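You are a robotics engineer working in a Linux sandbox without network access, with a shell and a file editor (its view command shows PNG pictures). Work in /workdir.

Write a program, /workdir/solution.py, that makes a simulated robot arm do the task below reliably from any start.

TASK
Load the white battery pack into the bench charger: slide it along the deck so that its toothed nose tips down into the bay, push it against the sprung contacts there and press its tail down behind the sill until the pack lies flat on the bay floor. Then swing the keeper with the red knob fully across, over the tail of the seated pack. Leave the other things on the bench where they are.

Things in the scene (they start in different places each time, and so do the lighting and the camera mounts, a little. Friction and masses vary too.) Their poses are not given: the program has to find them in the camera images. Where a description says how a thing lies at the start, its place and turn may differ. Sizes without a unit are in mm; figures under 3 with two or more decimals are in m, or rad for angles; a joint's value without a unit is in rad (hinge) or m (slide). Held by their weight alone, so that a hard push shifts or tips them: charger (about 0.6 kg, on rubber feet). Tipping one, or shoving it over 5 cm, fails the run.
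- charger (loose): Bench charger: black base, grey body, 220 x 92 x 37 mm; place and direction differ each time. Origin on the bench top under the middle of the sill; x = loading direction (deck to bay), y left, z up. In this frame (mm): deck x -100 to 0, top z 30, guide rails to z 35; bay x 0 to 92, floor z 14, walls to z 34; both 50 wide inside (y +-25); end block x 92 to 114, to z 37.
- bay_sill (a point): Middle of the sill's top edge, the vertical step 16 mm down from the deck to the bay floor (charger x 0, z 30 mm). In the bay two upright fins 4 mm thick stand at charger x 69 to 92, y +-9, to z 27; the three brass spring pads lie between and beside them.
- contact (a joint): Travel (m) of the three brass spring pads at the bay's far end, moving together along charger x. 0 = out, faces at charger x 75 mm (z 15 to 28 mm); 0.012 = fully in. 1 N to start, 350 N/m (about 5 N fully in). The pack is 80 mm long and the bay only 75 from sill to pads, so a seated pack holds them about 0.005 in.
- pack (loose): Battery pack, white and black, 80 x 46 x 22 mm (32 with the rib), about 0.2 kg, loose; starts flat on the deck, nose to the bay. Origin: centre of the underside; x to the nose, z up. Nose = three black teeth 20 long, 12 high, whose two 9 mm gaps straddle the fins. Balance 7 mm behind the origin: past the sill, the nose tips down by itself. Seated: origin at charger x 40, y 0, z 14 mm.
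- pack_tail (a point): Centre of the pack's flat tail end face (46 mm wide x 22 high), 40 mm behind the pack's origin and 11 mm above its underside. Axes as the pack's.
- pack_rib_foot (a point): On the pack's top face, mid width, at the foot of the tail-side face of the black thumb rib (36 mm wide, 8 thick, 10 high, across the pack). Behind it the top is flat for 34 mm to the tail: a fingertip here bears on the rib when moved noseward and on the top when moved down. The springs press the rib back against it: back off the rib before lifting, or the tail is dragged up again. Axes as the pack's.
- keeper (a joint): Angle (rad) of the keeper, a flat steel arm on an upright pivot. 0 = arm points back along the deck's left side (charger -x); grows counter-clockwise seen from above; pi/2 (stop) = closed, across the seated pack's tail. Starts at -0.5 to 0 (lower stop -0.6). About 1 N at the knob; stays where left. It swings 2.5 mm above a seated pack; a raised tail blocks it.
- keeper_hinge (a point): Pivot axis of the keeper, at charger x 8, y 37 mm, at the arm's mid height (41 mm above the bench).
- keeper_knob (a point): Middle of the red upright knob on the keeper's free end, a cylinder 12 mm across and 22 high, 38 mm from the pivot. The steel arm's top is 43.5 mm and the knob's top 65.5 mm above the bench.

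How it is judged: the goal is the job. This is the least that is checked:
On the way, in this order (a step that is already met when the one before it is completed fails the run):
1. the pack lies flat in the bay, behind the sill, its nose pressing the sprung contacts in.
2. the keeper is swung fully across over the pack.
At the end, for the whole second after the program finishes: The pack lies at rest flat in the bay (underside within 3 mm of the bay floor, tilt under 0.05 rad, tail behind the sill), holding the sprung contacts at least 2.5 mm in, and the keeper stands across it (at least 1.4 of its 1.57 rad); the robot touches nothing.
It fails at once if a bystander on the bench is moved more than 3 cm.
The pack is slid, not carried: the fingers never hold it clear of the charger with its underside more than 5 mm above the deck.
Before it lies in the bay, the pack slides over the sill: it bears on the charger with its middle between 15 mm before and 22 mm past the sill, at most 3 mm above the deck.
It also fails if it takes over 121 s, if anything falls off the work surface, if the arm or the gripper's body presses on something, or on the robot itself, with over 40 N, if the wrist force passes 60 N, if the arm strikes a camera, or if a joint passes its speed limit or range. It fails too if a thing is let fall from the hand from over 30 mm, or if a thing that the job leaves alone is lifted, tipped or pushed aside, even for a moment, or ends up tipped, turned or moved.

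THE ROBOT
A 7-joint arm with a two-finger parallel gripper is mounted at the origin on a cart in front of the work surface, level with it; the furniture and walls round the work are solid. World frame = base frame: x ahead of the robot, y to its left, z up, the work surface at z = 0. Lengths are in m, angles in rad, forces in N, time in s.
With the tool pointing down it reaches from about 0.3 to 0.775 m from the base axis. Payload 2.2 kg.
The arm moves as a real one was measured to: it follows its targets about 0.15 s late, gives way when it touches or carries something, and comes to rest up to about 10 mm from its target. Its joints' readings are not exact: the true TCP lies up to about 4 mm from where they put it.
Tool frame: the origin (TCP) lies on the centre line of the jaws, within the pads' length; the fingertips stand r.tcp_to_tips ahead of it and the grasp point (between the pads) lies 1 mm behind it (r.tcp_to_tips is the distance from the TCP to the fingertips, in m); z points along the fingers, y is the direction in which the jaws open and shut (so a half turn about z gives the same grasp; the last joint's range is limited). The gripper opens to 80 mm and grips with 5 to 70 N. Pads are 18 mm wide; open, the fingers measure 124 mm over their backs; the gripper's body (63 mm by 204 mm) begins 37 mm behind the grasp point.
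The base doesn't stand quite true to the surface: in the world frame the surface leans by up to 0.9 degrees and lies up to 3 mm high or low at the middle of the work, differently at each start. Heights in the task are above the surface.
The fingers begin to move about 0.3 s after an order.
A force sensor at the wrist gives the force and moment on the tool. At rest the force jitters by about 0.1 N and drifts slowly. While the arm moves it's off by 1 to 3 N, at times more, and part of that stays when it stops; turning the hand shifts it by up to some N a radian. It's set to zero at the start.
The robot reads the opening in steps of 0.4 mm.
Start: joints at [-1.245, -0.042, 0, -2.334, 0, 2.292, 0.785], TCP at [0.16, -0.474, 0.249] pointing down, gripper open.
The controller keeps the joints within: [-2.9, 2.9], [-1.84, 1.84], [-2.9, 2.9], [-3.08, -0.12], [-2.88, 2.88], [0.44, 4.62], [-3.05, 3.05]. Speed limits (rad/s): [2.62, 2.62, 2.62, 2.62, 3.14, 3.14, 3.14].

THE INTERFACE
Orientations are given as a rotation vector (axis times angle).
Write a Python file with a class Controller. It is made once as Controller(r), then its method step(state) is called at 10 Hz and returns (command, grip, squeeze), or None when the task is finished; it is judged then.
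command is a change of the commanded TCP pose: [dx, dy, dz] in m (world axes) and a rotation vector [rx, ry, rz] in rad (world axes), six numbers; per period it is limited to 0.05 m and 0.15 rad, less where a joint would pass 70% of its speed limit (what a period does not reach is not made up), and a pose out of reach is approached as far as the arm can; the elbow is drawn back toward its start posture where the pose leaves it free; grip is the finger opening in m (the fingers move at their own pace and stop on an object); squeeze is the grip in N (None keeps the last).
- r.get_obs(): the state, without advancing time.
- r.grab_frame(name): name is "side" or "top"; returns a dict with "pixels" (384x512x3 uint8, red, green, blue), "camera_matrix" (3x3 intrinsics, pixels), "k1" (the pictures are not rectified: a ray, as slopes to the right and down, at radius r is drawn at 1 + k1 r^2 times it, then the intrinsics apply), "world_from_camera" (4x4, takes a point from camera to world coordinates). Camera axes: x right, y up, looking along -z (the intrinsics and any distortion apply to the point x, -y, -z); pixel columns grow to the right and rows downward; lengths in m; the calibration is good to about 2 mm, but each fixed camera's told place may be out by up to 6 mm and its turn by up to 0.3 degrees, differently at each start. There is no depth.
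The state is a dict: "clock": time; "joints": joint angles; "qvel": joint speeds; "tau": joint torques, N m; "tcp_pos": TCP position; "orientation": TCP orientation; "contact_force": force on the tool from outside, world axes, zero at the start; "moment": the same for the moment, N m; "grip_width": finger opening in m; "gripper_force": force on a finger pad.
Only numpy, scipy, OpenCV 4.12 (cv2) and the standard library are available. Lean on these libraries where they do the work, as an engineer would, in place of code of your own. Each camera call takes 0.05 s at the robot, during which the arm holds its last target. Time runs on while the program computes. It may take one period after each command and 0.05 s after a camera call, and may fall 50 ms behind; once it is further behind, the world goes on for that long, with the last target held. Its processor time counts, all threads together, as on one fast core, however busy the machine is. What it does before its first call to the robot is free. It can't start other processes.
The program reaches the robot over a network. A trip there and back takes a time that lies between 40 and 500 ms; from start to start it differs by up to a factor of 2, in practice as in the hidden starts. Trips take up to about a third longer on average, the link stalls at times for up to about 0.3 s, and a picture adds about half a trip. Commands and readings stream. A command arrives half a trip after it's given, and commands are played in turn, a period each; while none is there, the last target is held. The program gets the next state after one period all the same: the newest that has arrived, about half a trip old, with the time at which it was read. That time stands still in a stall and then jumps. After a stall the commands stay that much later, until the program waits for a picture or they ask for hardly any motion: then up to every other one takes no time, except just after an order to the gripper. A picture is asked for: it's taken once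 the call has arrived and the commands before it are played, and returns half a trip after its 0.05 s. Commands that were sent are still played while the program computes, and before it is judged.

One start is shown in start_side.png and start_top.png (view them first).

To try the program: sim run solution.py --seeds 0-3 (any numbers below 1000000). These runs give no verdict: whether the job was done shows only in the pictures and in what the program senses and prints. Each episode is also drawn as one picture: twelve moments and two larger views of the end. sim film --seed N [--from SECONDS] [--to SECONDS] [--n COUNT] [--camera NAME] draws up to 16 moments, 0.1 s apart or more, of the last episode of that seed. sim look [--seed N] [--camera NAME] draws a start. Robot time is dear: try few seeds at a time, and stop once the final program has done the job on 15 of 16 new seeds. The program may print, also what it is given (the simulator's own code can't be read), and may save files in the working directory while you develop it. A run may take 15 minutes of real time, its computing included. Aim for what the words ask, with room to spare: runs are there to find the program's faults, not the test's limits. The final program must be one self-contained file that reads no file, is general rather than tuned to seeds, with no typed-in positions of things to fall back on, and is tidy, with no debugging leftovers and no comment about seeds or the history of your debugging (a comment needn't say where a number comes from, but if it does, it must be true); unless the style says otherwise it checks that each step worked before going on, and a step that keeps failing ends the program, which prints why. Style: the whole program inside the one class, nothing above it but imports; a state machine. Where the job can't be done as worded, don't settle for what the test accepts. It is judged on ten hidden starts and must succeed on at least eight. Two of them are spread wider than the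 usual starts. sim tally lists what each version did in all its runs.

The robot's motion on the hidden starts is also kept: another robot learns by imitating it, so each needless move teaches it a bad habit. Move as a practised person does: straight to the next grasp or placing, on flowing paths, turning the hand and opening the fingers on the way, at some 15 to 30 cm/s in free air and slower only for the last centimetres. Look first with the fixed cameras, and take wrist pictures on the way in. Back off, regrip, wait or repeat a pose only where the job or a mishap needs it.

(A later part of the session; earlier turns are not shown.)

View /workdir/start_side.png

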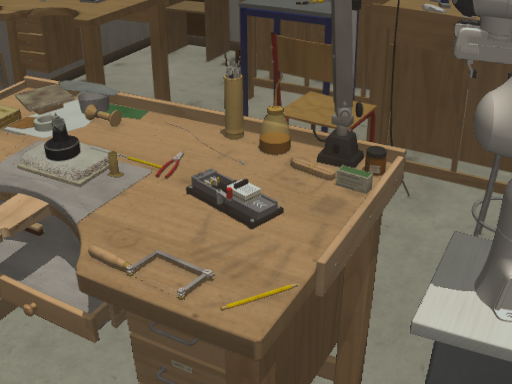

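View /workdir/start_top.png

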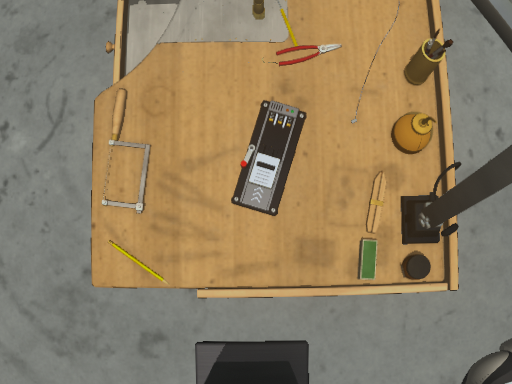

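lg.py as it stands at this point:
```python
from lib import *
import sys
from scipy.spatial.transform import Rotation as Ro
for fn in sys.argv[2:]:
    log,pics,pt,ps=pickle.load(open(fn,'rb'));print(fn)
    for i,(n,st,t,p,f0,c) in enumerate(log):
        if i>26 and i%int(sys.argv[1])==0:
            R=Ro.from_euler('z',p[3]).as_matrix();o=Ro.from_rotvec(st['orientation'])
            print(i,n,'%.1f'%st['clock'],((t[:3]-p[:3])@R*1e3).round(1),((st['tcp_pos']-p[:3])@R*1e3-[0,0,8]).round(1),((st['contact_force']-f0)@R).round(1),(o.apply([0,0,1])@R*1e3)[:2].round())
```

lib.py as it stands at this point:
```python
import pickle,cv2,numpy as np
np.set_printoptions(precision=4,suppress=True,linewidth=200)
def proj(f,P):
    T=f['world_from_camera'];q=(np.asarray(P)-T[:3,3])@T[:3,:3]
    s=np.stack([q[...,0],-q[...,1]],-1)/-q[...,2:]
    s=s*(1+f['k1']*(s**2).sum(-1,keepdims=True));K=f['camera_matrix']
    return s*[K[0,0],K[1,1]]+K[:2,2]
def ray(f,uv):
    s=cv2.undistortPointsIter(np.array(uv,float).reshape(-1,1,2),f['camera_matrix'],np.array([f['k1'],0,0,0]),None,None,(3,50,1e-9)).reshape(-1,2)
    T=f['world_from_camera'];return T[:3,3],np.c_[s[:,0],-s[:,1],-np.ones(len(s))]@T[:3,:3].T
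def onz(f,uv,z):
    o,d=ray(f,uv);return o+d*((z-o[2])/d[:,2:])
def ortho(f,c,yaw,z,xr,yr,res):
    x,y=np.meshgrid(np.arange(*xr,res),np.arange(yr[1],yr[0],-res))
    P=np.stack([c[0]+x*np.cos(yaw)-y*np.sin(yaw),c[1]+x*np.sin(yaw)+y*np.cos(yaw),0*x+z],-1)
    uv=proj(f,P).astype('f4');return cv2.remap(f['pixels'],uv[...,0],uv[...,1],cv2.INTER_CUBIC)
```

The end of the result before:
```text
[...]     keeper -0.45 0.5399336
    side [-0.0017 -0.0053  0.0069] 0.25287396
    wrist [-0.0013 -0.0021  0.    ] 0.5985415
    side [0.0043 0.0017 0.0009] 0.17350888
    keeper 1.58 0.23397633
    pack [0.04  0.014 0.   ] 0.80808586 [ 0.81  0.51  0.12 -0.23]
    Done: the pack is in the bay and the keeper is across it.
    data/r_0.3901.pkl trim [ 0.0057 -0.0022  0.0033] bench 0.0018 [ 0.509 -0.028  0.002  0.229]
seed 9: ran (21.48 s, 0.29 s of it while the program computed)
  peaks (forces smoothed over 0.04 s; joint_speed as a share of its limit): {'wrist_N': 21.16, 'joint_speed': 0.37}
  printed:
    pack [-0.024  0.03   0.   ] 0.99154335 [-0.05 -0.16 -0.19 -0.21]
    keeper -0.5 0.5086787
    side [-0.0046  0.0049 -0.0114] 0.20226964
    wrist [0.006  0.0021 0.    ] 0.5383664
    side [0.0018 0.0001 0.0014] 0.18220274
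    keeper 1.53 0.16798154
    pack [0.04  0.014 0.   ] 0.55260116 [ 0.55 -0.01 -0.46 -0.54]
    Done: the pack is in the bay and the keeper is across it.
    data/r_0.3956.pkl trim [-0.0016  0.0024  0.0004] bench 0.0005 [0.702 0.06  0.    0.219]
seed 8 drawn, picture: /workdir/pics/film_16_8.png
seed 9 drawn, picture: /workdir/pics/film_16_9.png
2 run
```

```bash
cd /workdir; python3 lg.py 2 data/r_0.3901.pkl data/r_0.3956.pkl; sim film --seed 9 --from 12 --to 20 --n 16
```

View /workdir/pics/film_16_9.png

```text
data/r_0.3901.pkl
28 approach 4.4 [-42.   0.  72.] [-139.5  -44.   176.8] [ 1.8 -1.7  0.6] [  5. -13.]
30 approach 4.6 [-42.   0.  72.] [-99.9 -19.7 145.5] [3.4 0.5 0.8] [5. 1.]
32 sight 4.8 [-50.2  -0.6  68.7] [-75.6  -8.9 114.2] [1.3 0.5 1.3] [ 0. 11.]
34 land 6.0 [-44.8  -0.3  67.6] [-50.1  -0.9  68.7] [-0.  -0.3  0.1] [-13.   6.]
36 land 6.2 [-39.6  -0.   65. ] [-50.1  -0.9  68.7] [-0.  -0.1  0.3] [-13.   6.]
38 land 6.4 [-39.   -0.   61.1] [-50.1  -0.9  68.7] [-0.1 -0.2  0. ] [-13.   6.]
40 land 6.6 [-39.   0.  58.] [-47.2  -0.9  70.1] [-0.   0.3 -0.5] [-8.  3.]
42 land 6.8 [-39.   -0.   55.2] [-39.6  -3.8  73.9] [ 0.2 -0.1  1. ] [ 4. -6.]
44 land 7.0 [-39.   -0.   52.8] [-37.2  -5.   71.5] [-0.2 -0.1  0.7] [ 2. -8.]
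46 land 7.2 [-39.   -0.   50.6] [-35.3  -5.2  67.6] [-0.2 -0.   0.6] [-0. -8.]
48 land 7.4 [-39.   -0.   48.6] [-35.2  -5.2  64.2] [-0.4 -0.3 -0.1] [-1. -8.]
50 land 7.6 [-39.   -0.   46.7] [-35.2  -5.   61.8] [-0.1  0.1  0.4] [-1. -8.]
52 land 7.8 [-39.  -0.  45.] [-35.2  -4.9  59.2] [0.2 0.3 0.4] [-1. -8.]
54 land 8.0 [-39.   -0.   43.3] [-35.1  -4.8  57.1] [-0.2 -0.2  0.5] [-1. -8.]
56 land 8.2 [-39.    0.   41.8] [-35.1  -4.7  55. ] [-0.9 -0.4  0.3] [-1. -8.]
58 seat 8.4 [-37.9  -0.   40.9] [-34.9  -4.7  52. ] [-1.6  0.1  3.6] [-1. -9.]
60 seat 8.6 [-30.5  -0.   47.2] [-34.9  -4.7  51.9] [-3.5  0.6  8.5] [-2. -9.]
62 seat 8.8 [-20.9  -0.   49.8] [-34.8  -4.7  51.9] [-3.4  0.9  9. ] [-2. -9.]
64 seat 9.0 [-10.9  -0.   50. ] [-34.7  -4.7  51.9] [-3.7  0.9 11.2] [ -1. -10.]
66 seat 9.2 [-1.3 -0.  50. ] [-32.9  -3.9  52.6] [-1.1 -0.3 -0.6] [ 2. -9.]
68 seat 9.3 [ 7.2  0.  49.9] [-26.   -1.7  55.9] [-0.3  0.4 -0.2] [11. -8.]
70 seat 9.6 [13.5  0.  48.9] [-20.7  -0.3  55.6] [-2.2  0.4  1. ] [ 3. -3.]
72 seat 9.8 [18.9 -0.  47.5] [-9.4 -0.2 54.2] [ 0.  -0.4  0.6] [ 2. -1.]
74 seat 10.0 [23.8 -0.  46. ] [ 1.1 -0.1 54.5] [-0.2 -0.9  1.5] [ 4. -1.]
76 seat 10.2 [28.4 -0.  44.5] [ 8.6  0.1 53.9] [-0.9 -0.   0.8] [ 2. -1.]
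78 seat 10.4 [31.4 -0.  41.6] [14.8 -0.4 52.1] [-0.3  0.4  0.9] [ 1. -1.]
80 seat 10.6 [32.6  0.  37.4] [19.7 -1.  51. ] [-0.7  0.   1.1] [ 0. -3.]
82 seat 10.8 [33.   0.  32.7] [24.  -1.4 49.4] [-0.4 -0.1  0.7] [-1. -4.]
84 seat 11.0 [33. -0. 31.] [27.1 -1.9 48.7] [-3.1  0.6  3.1] [-4. -4.]
86 seat 11.2 [33. -0. 31.] [29.  -2.5 48.2] [-4.2  1.3  6.1] [-4. -6.]
88 seat 11.4 [33. -0. 31.] [30.8 -3.4 47.8] [-5.1  0.9  8.7] [-3. -8.]
90 seat 11.6 [33. -0. 31.] [29.9 -4.1 39.1] [-4.7  0.5  4.7] [-12.  -6.]
92 swing 11.8 [27.4 -0.  33.2] [31.7 -4.7 37.1] [-3.9  0.2  2.5] [-12.  -7.]
94 swing 12.0 [20.2 -0.  36.2] [31.9 -4.7 37.1] [-4.   0.1  1.3] [-12.  -7.]
96 swing 12.2 [17.   0.  47.6] [31.9 -4.7 37.1] [-4.2  0.3  1.9] [-12.  -7.]
98 swing 12.4 [15.8  7.4 56.2] [31.8 -4.7 37. ] [-2.8  0.7  2.4] [-12.  -7.]
100 swing 12.6 [14.5 32.1 56.4] [30.3 -6.7 36.9] [-0.6  0.  -0.3] [-12.  -7.]
102 swing 12.8 [13.2 59.1 55. ] [ 26.8 -10.   38.4] [-0.1 -0.2 -0.1] [ -8. -10.]
104 swing 13.0 [ 6.2 74.1 55. ] [22.5 -8.  46.4] [ 0.  -0.9 -0.5] [ -5. -10.]
106 swing 13.2 [-10.6  79.5  55. ] [20.9  3.6 56.2] [-0.8 -1.8 -0.1] [-1. -1.]
108 swing 13.4 [-17.9  71.4  55. ] [21.6 30.1 58.2] [-1.4  0.3  0.3] [-3.  4.]
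110 swing 13.6 [-26.   61.2  55. ] [21.3 61.2 57.2] [0.1 0.  0.1] [-4.  4.]
112 swing 13.8 [-31.6  50.2  55. ] [12.8 73.8 55.7] [0.6 0.8 0.8] [-7.  3.]
114 swing 14.0 [-33.8  38.1  55. ] [-3.1 73.  55.3] [-1.1 -0.4 -0.1] [-9.  0.]
116 swing 14.2 [-32.3  25.8  55. ] [-11.7  65.1  57.4] [0.7 0.8 0.3] [-5. -3.]
118 swing 14.4 [-27.2  14.6  55. ] [-18.   55.8  57.2] [1.7 2.  0.3] [-3. -3.]
120 swing 14.6 [-19.4   5.4  55. ] [-23.2  44.1  57.5] [ 1.   2.9 -0.1] [-1. -1.]
122 swing 14.8 [-12.1   0.5  55. ] [-25.5  34.4  57.8] [ 1.3  2.4 -1.4] [-0.  0.]
124 swing 15.0 [-6.6 -0.9 55. ] [-26.4  21.5  59.4] [0.4 2.6 0.5] [ 5. -2.]
126 swing 15.2 [-5. -1. 55.] [-25.4  11.3  59.2] [ 0.2  2.7 -1.2] [ 4. -3.]
128 swing 15.4 [-5. -1. 55.] [-19.3   3.2  59.1] [-0.5  3.7 -0. ] [-0. -2.]
130 check 15.6 [-6.7 -1.  55.2] [-11.7  -2.3  59. ] [-0.6  3.4  1.5] [-1. -0.]
132 check 15.8 [-16.   -1.   64.3] [-6.6 -4.2 58.7] [-1.7  1.   1.9] [-2.  1.]
134 check 16.0 [-24.7  -1.   88.7] [-6.6 -4.3 58.6] [-2.2  1.7  2. ] [-5.  1.]
136 check 16.2 [-28.9  -1.  108.4] [-6.6 -4.4 58.6] [-1.8  2.   2.1] [-5.  1.]
138 check 16.4 [-30.  -1. 115.] [-7.1 -4.8 58.2] [0.6 2.2 0.1] [-7.  0.]
data/r_0.3956.pkl
28 approach 4.5 [-92.  -16.1 120.8] [-286.   -97.4  206.9] [2.3 2.8 0.3] [21. -8.]
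30 approach 4.7 [-64.6  -5.8  95.8] [-231.7  -73.5  195.4] [-0.3  1.5 -0.1] [23. -4.]
32 approach 4.9 [-50.3  -1.2  78.3] [-184.3  -49.8  178.3] [-0.7  0.8 -0.5] [20. -5.]
34 approach 5.1 [-46.   0.  72.] [-133.5  -25.9  154.4] [0.6 1.6 0.5] [25.  1.]
36 approach 5.3 [-46.   0.  72.] [-92.5  -9.3 124.1] [ 0.4 -0.3 -0.9] [27.  9.]
38 sight 5.5 [-40.4   0.9  71.6] [-60.8   3.6  96. ] [ 0.6 -0.6 -0.3] [24. 12.]
40 land 6.5 [-42.4   0.2  67. ] [-40.5   0.7  71.7] [ 0.2 -0.3  0. ] [ 19. -14.]
42 land 6.7 [-43.    0.   62.4] [-40.5   0.7  71.7] [ 0.  -0.2 -0. ] [ 19. -14.]
44 land 6.9 [-43.    0.   59.1] [-40.5   0.7  71.7] [-0.  -0.2  0. ] [ 19. -14.]
46 land 7.1 [-43.    0.   56.3] [-41.1   0.4  70.7] [ 0.3 -0.4  0.3] [ 16. -13.]
48 land 7.3 [-43.    0.   53.8] [-48.3   0.7  61.4] [-0.1 -1.3 -0.6] [ -4. -12.]
50 land 7.5 [-43.    0.   51.5] [-50.6   1.8  56.6] [-0.2 -0.4 -0.1] [-12. -11.]
52 land 7.7 [-43.    0.   49.4] [-50.9   1.7  55.7] [-0.1 -0.6 -0.1] [-14. -12.]
54 land 7.9 [-43.    0.   47.5] [-50.7   1.3  54.6] [ 0.1 -0.2 -0.5] [-12. -12.]
56 land 8.1 [-43.    0.   45.7] [-50.4   1.1  52.5] [-0.7 -0.2  1.1] [-10. -12.]
58 seat 8.3 [-42.1   0.   48.4] [-49.9   1.1  52. ] [-1.  -0.2  2.7] [ -9. -12.]
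60 seat 8.5 [-32.5   0.   49.8] [-49.4   1.1  52. ] [-1.6  0.   3.2] [ -8. -12.]
62 seat 8.7 [-22.8  -0.   50. ] [-48.9   1.   51.9] [-1.7  0.1  3.9] [ -6. -13.]
64 seat 8.9 [-13.1   0.   50. ] [-48.4   0.9  52. ] [-1.4  0.4  4. ] [ -5. -13.]
66 seat 9.1 [-3.7  0.  50. ] [-46.2   0.9  52.9] [-0.6 -0.5  0.1] [ -1. -13.]
68 seat 9.3 [ 5. -0. 50.] [-41.6   1.8  51.9] [-3.6 -0.2  6.9] [ -2. -12.]
70 seat 9.5 [11.7  0.  49.3] [-31.6   2.1  52. ] [-0.2 -0.7  0.8] [ -2. -11.]
72 seat 9.7 [17.1  0.  48. ] [-22.2   2.1  51.9] [-1.7  0.1  2.1] [ -3. -10.]
74 seat 9.9 [22.1  0.  46.5] [-12.9   2.1  51.8] [-1.2 -0.6  2.9] [-4. -9.]
76 seat 10.1 [26.6  0.  45.1] [-4.2  2.  52.2] [-2.1  0.2  3.4] [-4. -9.]
78 seat 10.3 [30.4  0.  43.1] [ 4.1  1.6 53.2] [ 0.6 -0.4  4.4] [ -0. -10.]
80 seat 10.5 [32.2  0.  39.3] [ 9.4  1.1 51.5] [-0.2 -0.   3.9] [ -0. -11.]
82 seat 10.7 [32.9 -0.  35. ] [14.5  0.7 50.1] [-1.1 -0.7  4.3] [ -2. -11.]
84 seat 10.9 [33. -0. 31.] [18.7  0.4 49. ] [-0.2 -0.5  5.6] [ -3. -11.]
86 seat 11.1 [33. -0. 31.] [22.2  0.3 48.1] [-2.4  0.3  8.1] [ -3. -12.]
88 seat 11.3 [33. -0. 31.] [23.8  0.1 47.6] [-3.2 -0.2 11.4] [ -6. -12.]
90 seat 11.5 [33. -0. 31.] [25.3  0.  47.1] [-4.4 -0.1 14.6] [ -4. -13.]
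92 seat 11.7 [33. -0. 31.] [26.2 -0.  47. ] [-5.1  0.1 15.2] [ -2. -13.]
94 seat 11.9 [33.5 -0.  30.8] [26.3  0.  46.9] [-4.8  0.  15.4] [ -2. -13.]
96 seat 12.1 [34.5  0.  30.5] [26.3 -0.  46.9] [-5.   0.1 15.6] [ -2. -13.]
98 seat 12.3 [35.5 -0.  30.2] [26.3 -0.  46.9] [-5.1  0.1 15.3] [ -2. -13.]
100 seat 12.5 [36.5  0.  29.8] [26.3 -0.  46.9] [-5.3  0.3 15.7] [ -2. -13.]
102 seat 12.7 [37.5 -0.  29.5] [26.3  0.  46.9] [-5.1  0.  15.8] [ -2. -13.]
104 seat 12.9 [38.5  0.  29.2] [26.8  0.  46.7] [-5.2  0.  16.7] [ -3. -14.]
106 seat 13.1 [39.5  0.  28.8] [26.8  0.  46.7] [-5.2  0.1 17.3] [ -7. -13.]
108 seat 13.3 [40.5 -0.  28.5] [26.9  0.  46.6] [-5.3 -0.1 17.7] [-12. -13.]
110 seat 13.5 [41.5  0.  28.2] [26.7  0.3 44.4] [0.  0.  1.6] [-17. -12.]
112 swing 13.7 [36.   0.  30.1] [26.3  0.9 35.5] [-5.3  0.2  8.4] [-25. -10.]
114 swing 13.9 [28.5  0.  32.8] [26.4  0.9 35.5] [-6.   0.4  9. ] [-25. -10.]
116 swing 14.1 [20.7 -0.  35.7] [27.4  0.9 35.5] [-6.4  0.5  9.5] [-23. -10.]
118 swing 14.3 [16.8 -0.  44.5] [27.9  0.9 35.6] [-5.9  0.5  7.6] [-23. -10.]
120 swing 14.5 [15.6  4.2 54.9] [28.7  0.2 35.8] [-2.7  1.5  0.9] [-19. -10.]
122 swing 14.7 [14.8 25.2 56.9] [28.9 -0.8 35.8] [-1.2  2.3  1.7] [ -8. -10.]
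124 swing 14.9 [14.3 53.8 55.1] [24.7 -4.8 36.7] [-0.1 -0.8  0.3] [ -2. -16.]
126 swing 15.1 [10.8 71.2 55. ] [20.8 -6.1 45. ] [ 0.2  0.4 -1.1] [ -0. -18.]
128 swing 15.3 [-5.1 80.2 55. ] [19.1  2.2 55.2] [ 0.5 -1.1 -0.2] [ 4. -9.]
130 swing 15.5 [-14.2  75.7  55. ] [18.  31.  58.2] [-0.9 -0.4  0.3] [1. 7.]
132 swing 15.7 [-22.7  65.3  55. ] [17.6 60.2 56.4] [0.5 1.1 0.4] [-0.  8.]
134 swing 15.9 [-29.6  55.2  55. ] [14.2 78.2 55. ] [ 0.5 -0.5  0.3] [-1.  4.]
136 swing 16.1 [-33.3  43.5  55. ] [ 2.7 83.6 53.8] [-0.1  0.7  0.1] [-4.  4.]
138 swing 16.3 [-33.4  31.3  55. ] [-10.2  73.5  55.5] [-0.3 -0.9  0.6] [-4. -4.]
140 swing 16.5 [-29.9  19.5  55. ] [-18.1  64.7  55.7] [0.8 0.9 0.3] [-2. -8.]
142 swing 16.7 [-23.2   9.3  55. ] [-24.4  55.5  55.7] [ 0.9  0.4 -0. ] [ -1. -11.]
144 swing 16.9 [-15.4   2.4  55. ] [-29.4  43.1  55.8] [ 0.1  1.  -1. ] [-1. -8.]
146 swing 17.1 [-9.1 -0.5 55. ] [-30.6  30.7  56.7] [-0.3  0.2 -1.6] [ 2. -6.]
148 swing 17.3 [-5. -1. 55.] [-31.7  19.9  56.3] [-0.4 -0.8 -0.2] [ 2. -7.]
150 swing 17.5 [-5. -1. 55.] [-31.7  11.9  54.3] [-1.1  0.9  2. ] [-2. -6.]
152 swing 17.7 [-5. -1. 55.] [-25.1   3.2  54.5] [-2.7 -2.3  0.4] [-6. -6.]
154 swing 17.9 [-5. -1. 55.] [-19.   -0.9  54.5] [-2.4 -1.3  0.2] [-7. -5.]
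156 swing 18.1 [-5. -1. 55.] [-14.8  -2.   54.2] [-2.3 -1.4  0.5] [-5. -5.]
158 check 18.3 [-11.   -1.   57.6] [-13.3  -1.6  53.9] [-2.1 -0.8  0.6] [-5. -4.]
160 check 18.5 [-20.7  -1.   75. ] [-13.1  -1.6  53.8] [-2.3 -0.8  1.2] [-5. -7.]
162 check 18.7 [-27.3  -1.  100.2] [-12.7  -1.7  53.7] [-2.1 -0.8  1.3] [-5. -7.]
164 check 18.9 [-29.7  -1.  113.3] [-12.7  -1.4  53.2] [-1.6 -0.5  0.4] [-6. -7.]
166 end 19.1 [-30.  -1. 115.] [-11.7  -0.7  56.6] [-1.6 -0.5 -1.2] [-2. -4.]
picture: /workdir/pics/part_0_9.png
```

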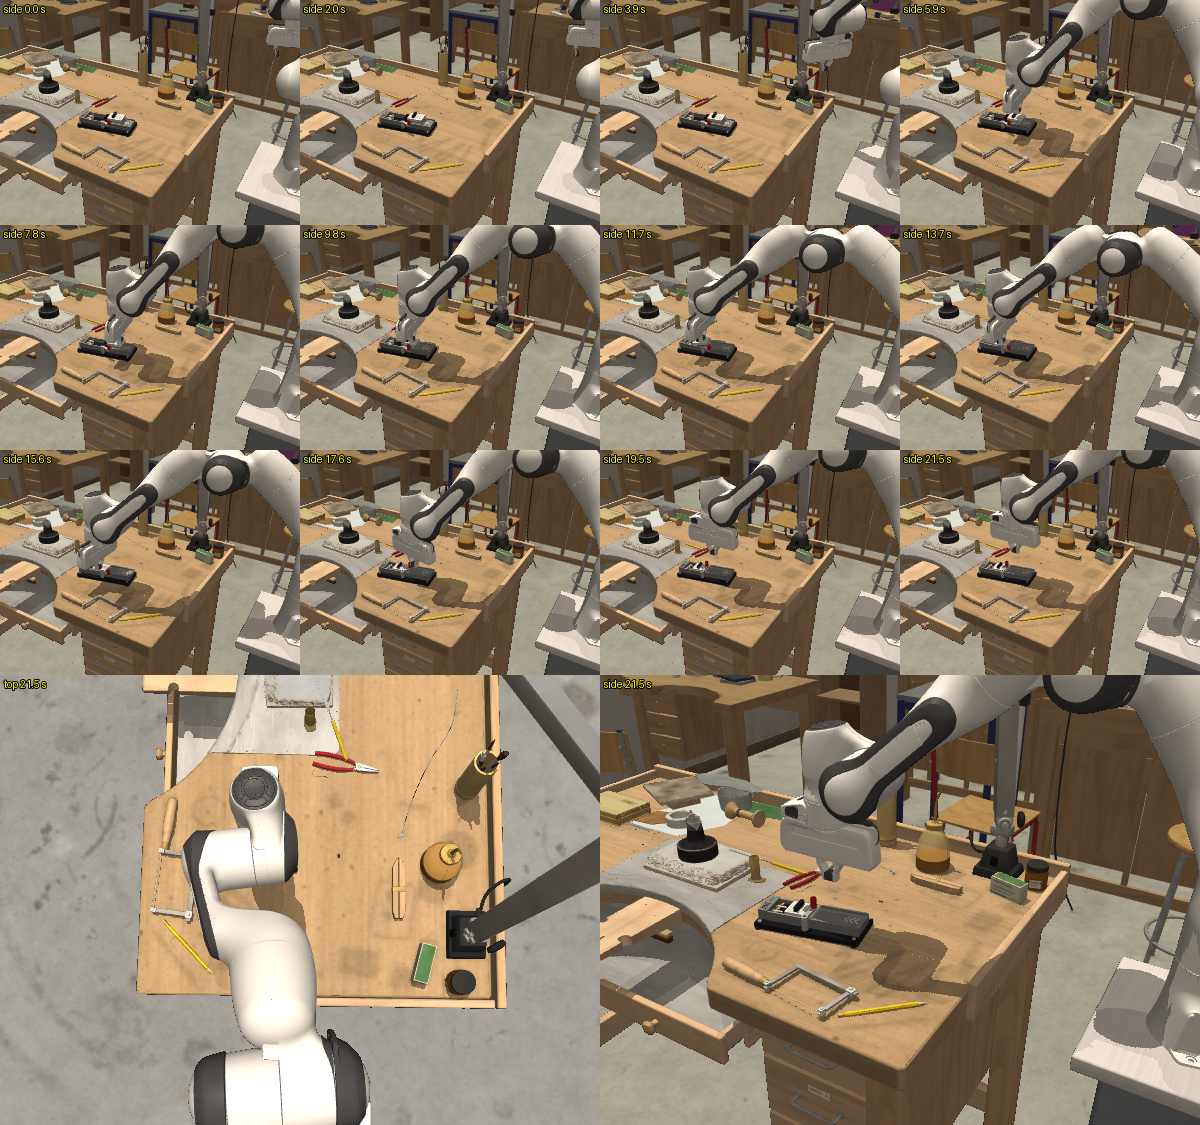

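```bash
cd /workdir; cat > ends.py <<'E'
from lib import *
import sys,solution
c=solution.Controller(None)
T=[]
for fn in sys.argv[2:]:
    log,pics,pt,ps=pickle.load(open(fn,'rb'));S=[f for n,f,_ in pics if n=='side']
    for f in ((S[0],S[-1]) if sys.argv[1]=='2' else S[-1:]):
        uv=np.round(proj(f,ps[:3]+[0,0,.03]));b=cv2.resize(cv2.getRectSubPix(f['pixels'],(121,81),tuple(uv)),None,fx=4,fy=4,interpolation=cv2.INTER_CUBIC)
        b=(255*(b/255)**.7).astype('u1')
        for P in c.place(ps,c.SCREWS): cv2.circle(b,tuple(((proj(f,P)-uv)*4+[242,162]).astype(int)),1,(0,255,255))
        cv2.putText(b,fn[7:13],(5,15),0,.5,(255,255,255));T.append(b)
while len(T)%4:T.append(0*T[0])
cv2.imwrite('side.png',np.vstack([np.hstack(T[i:i+4]) for i in range(0,len(T),4)])[...,::-1])
E
python3 ends.py 2 data/r_*
```

View /workdir/side.png

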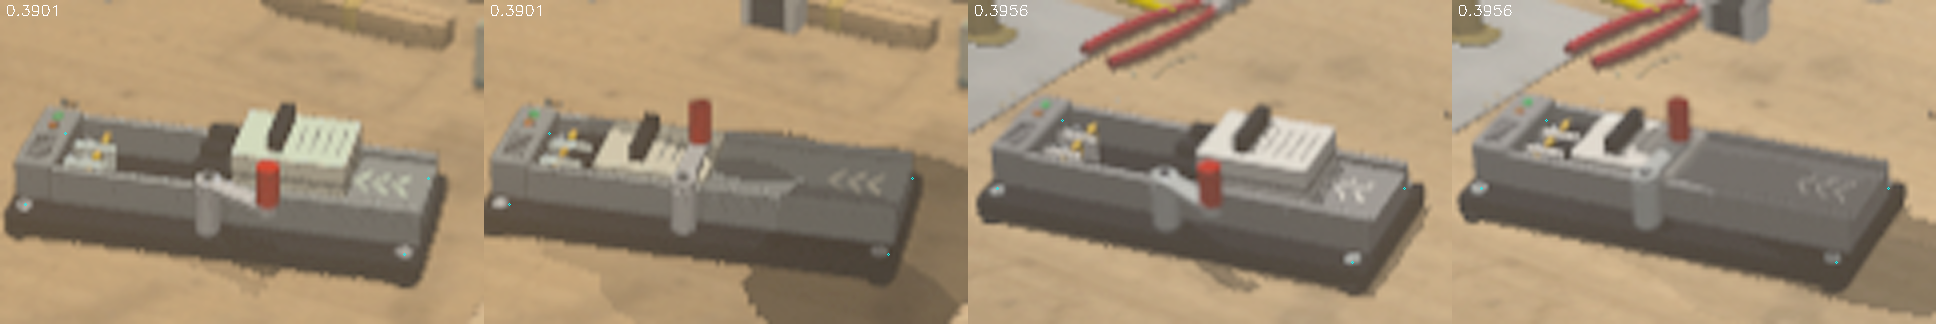

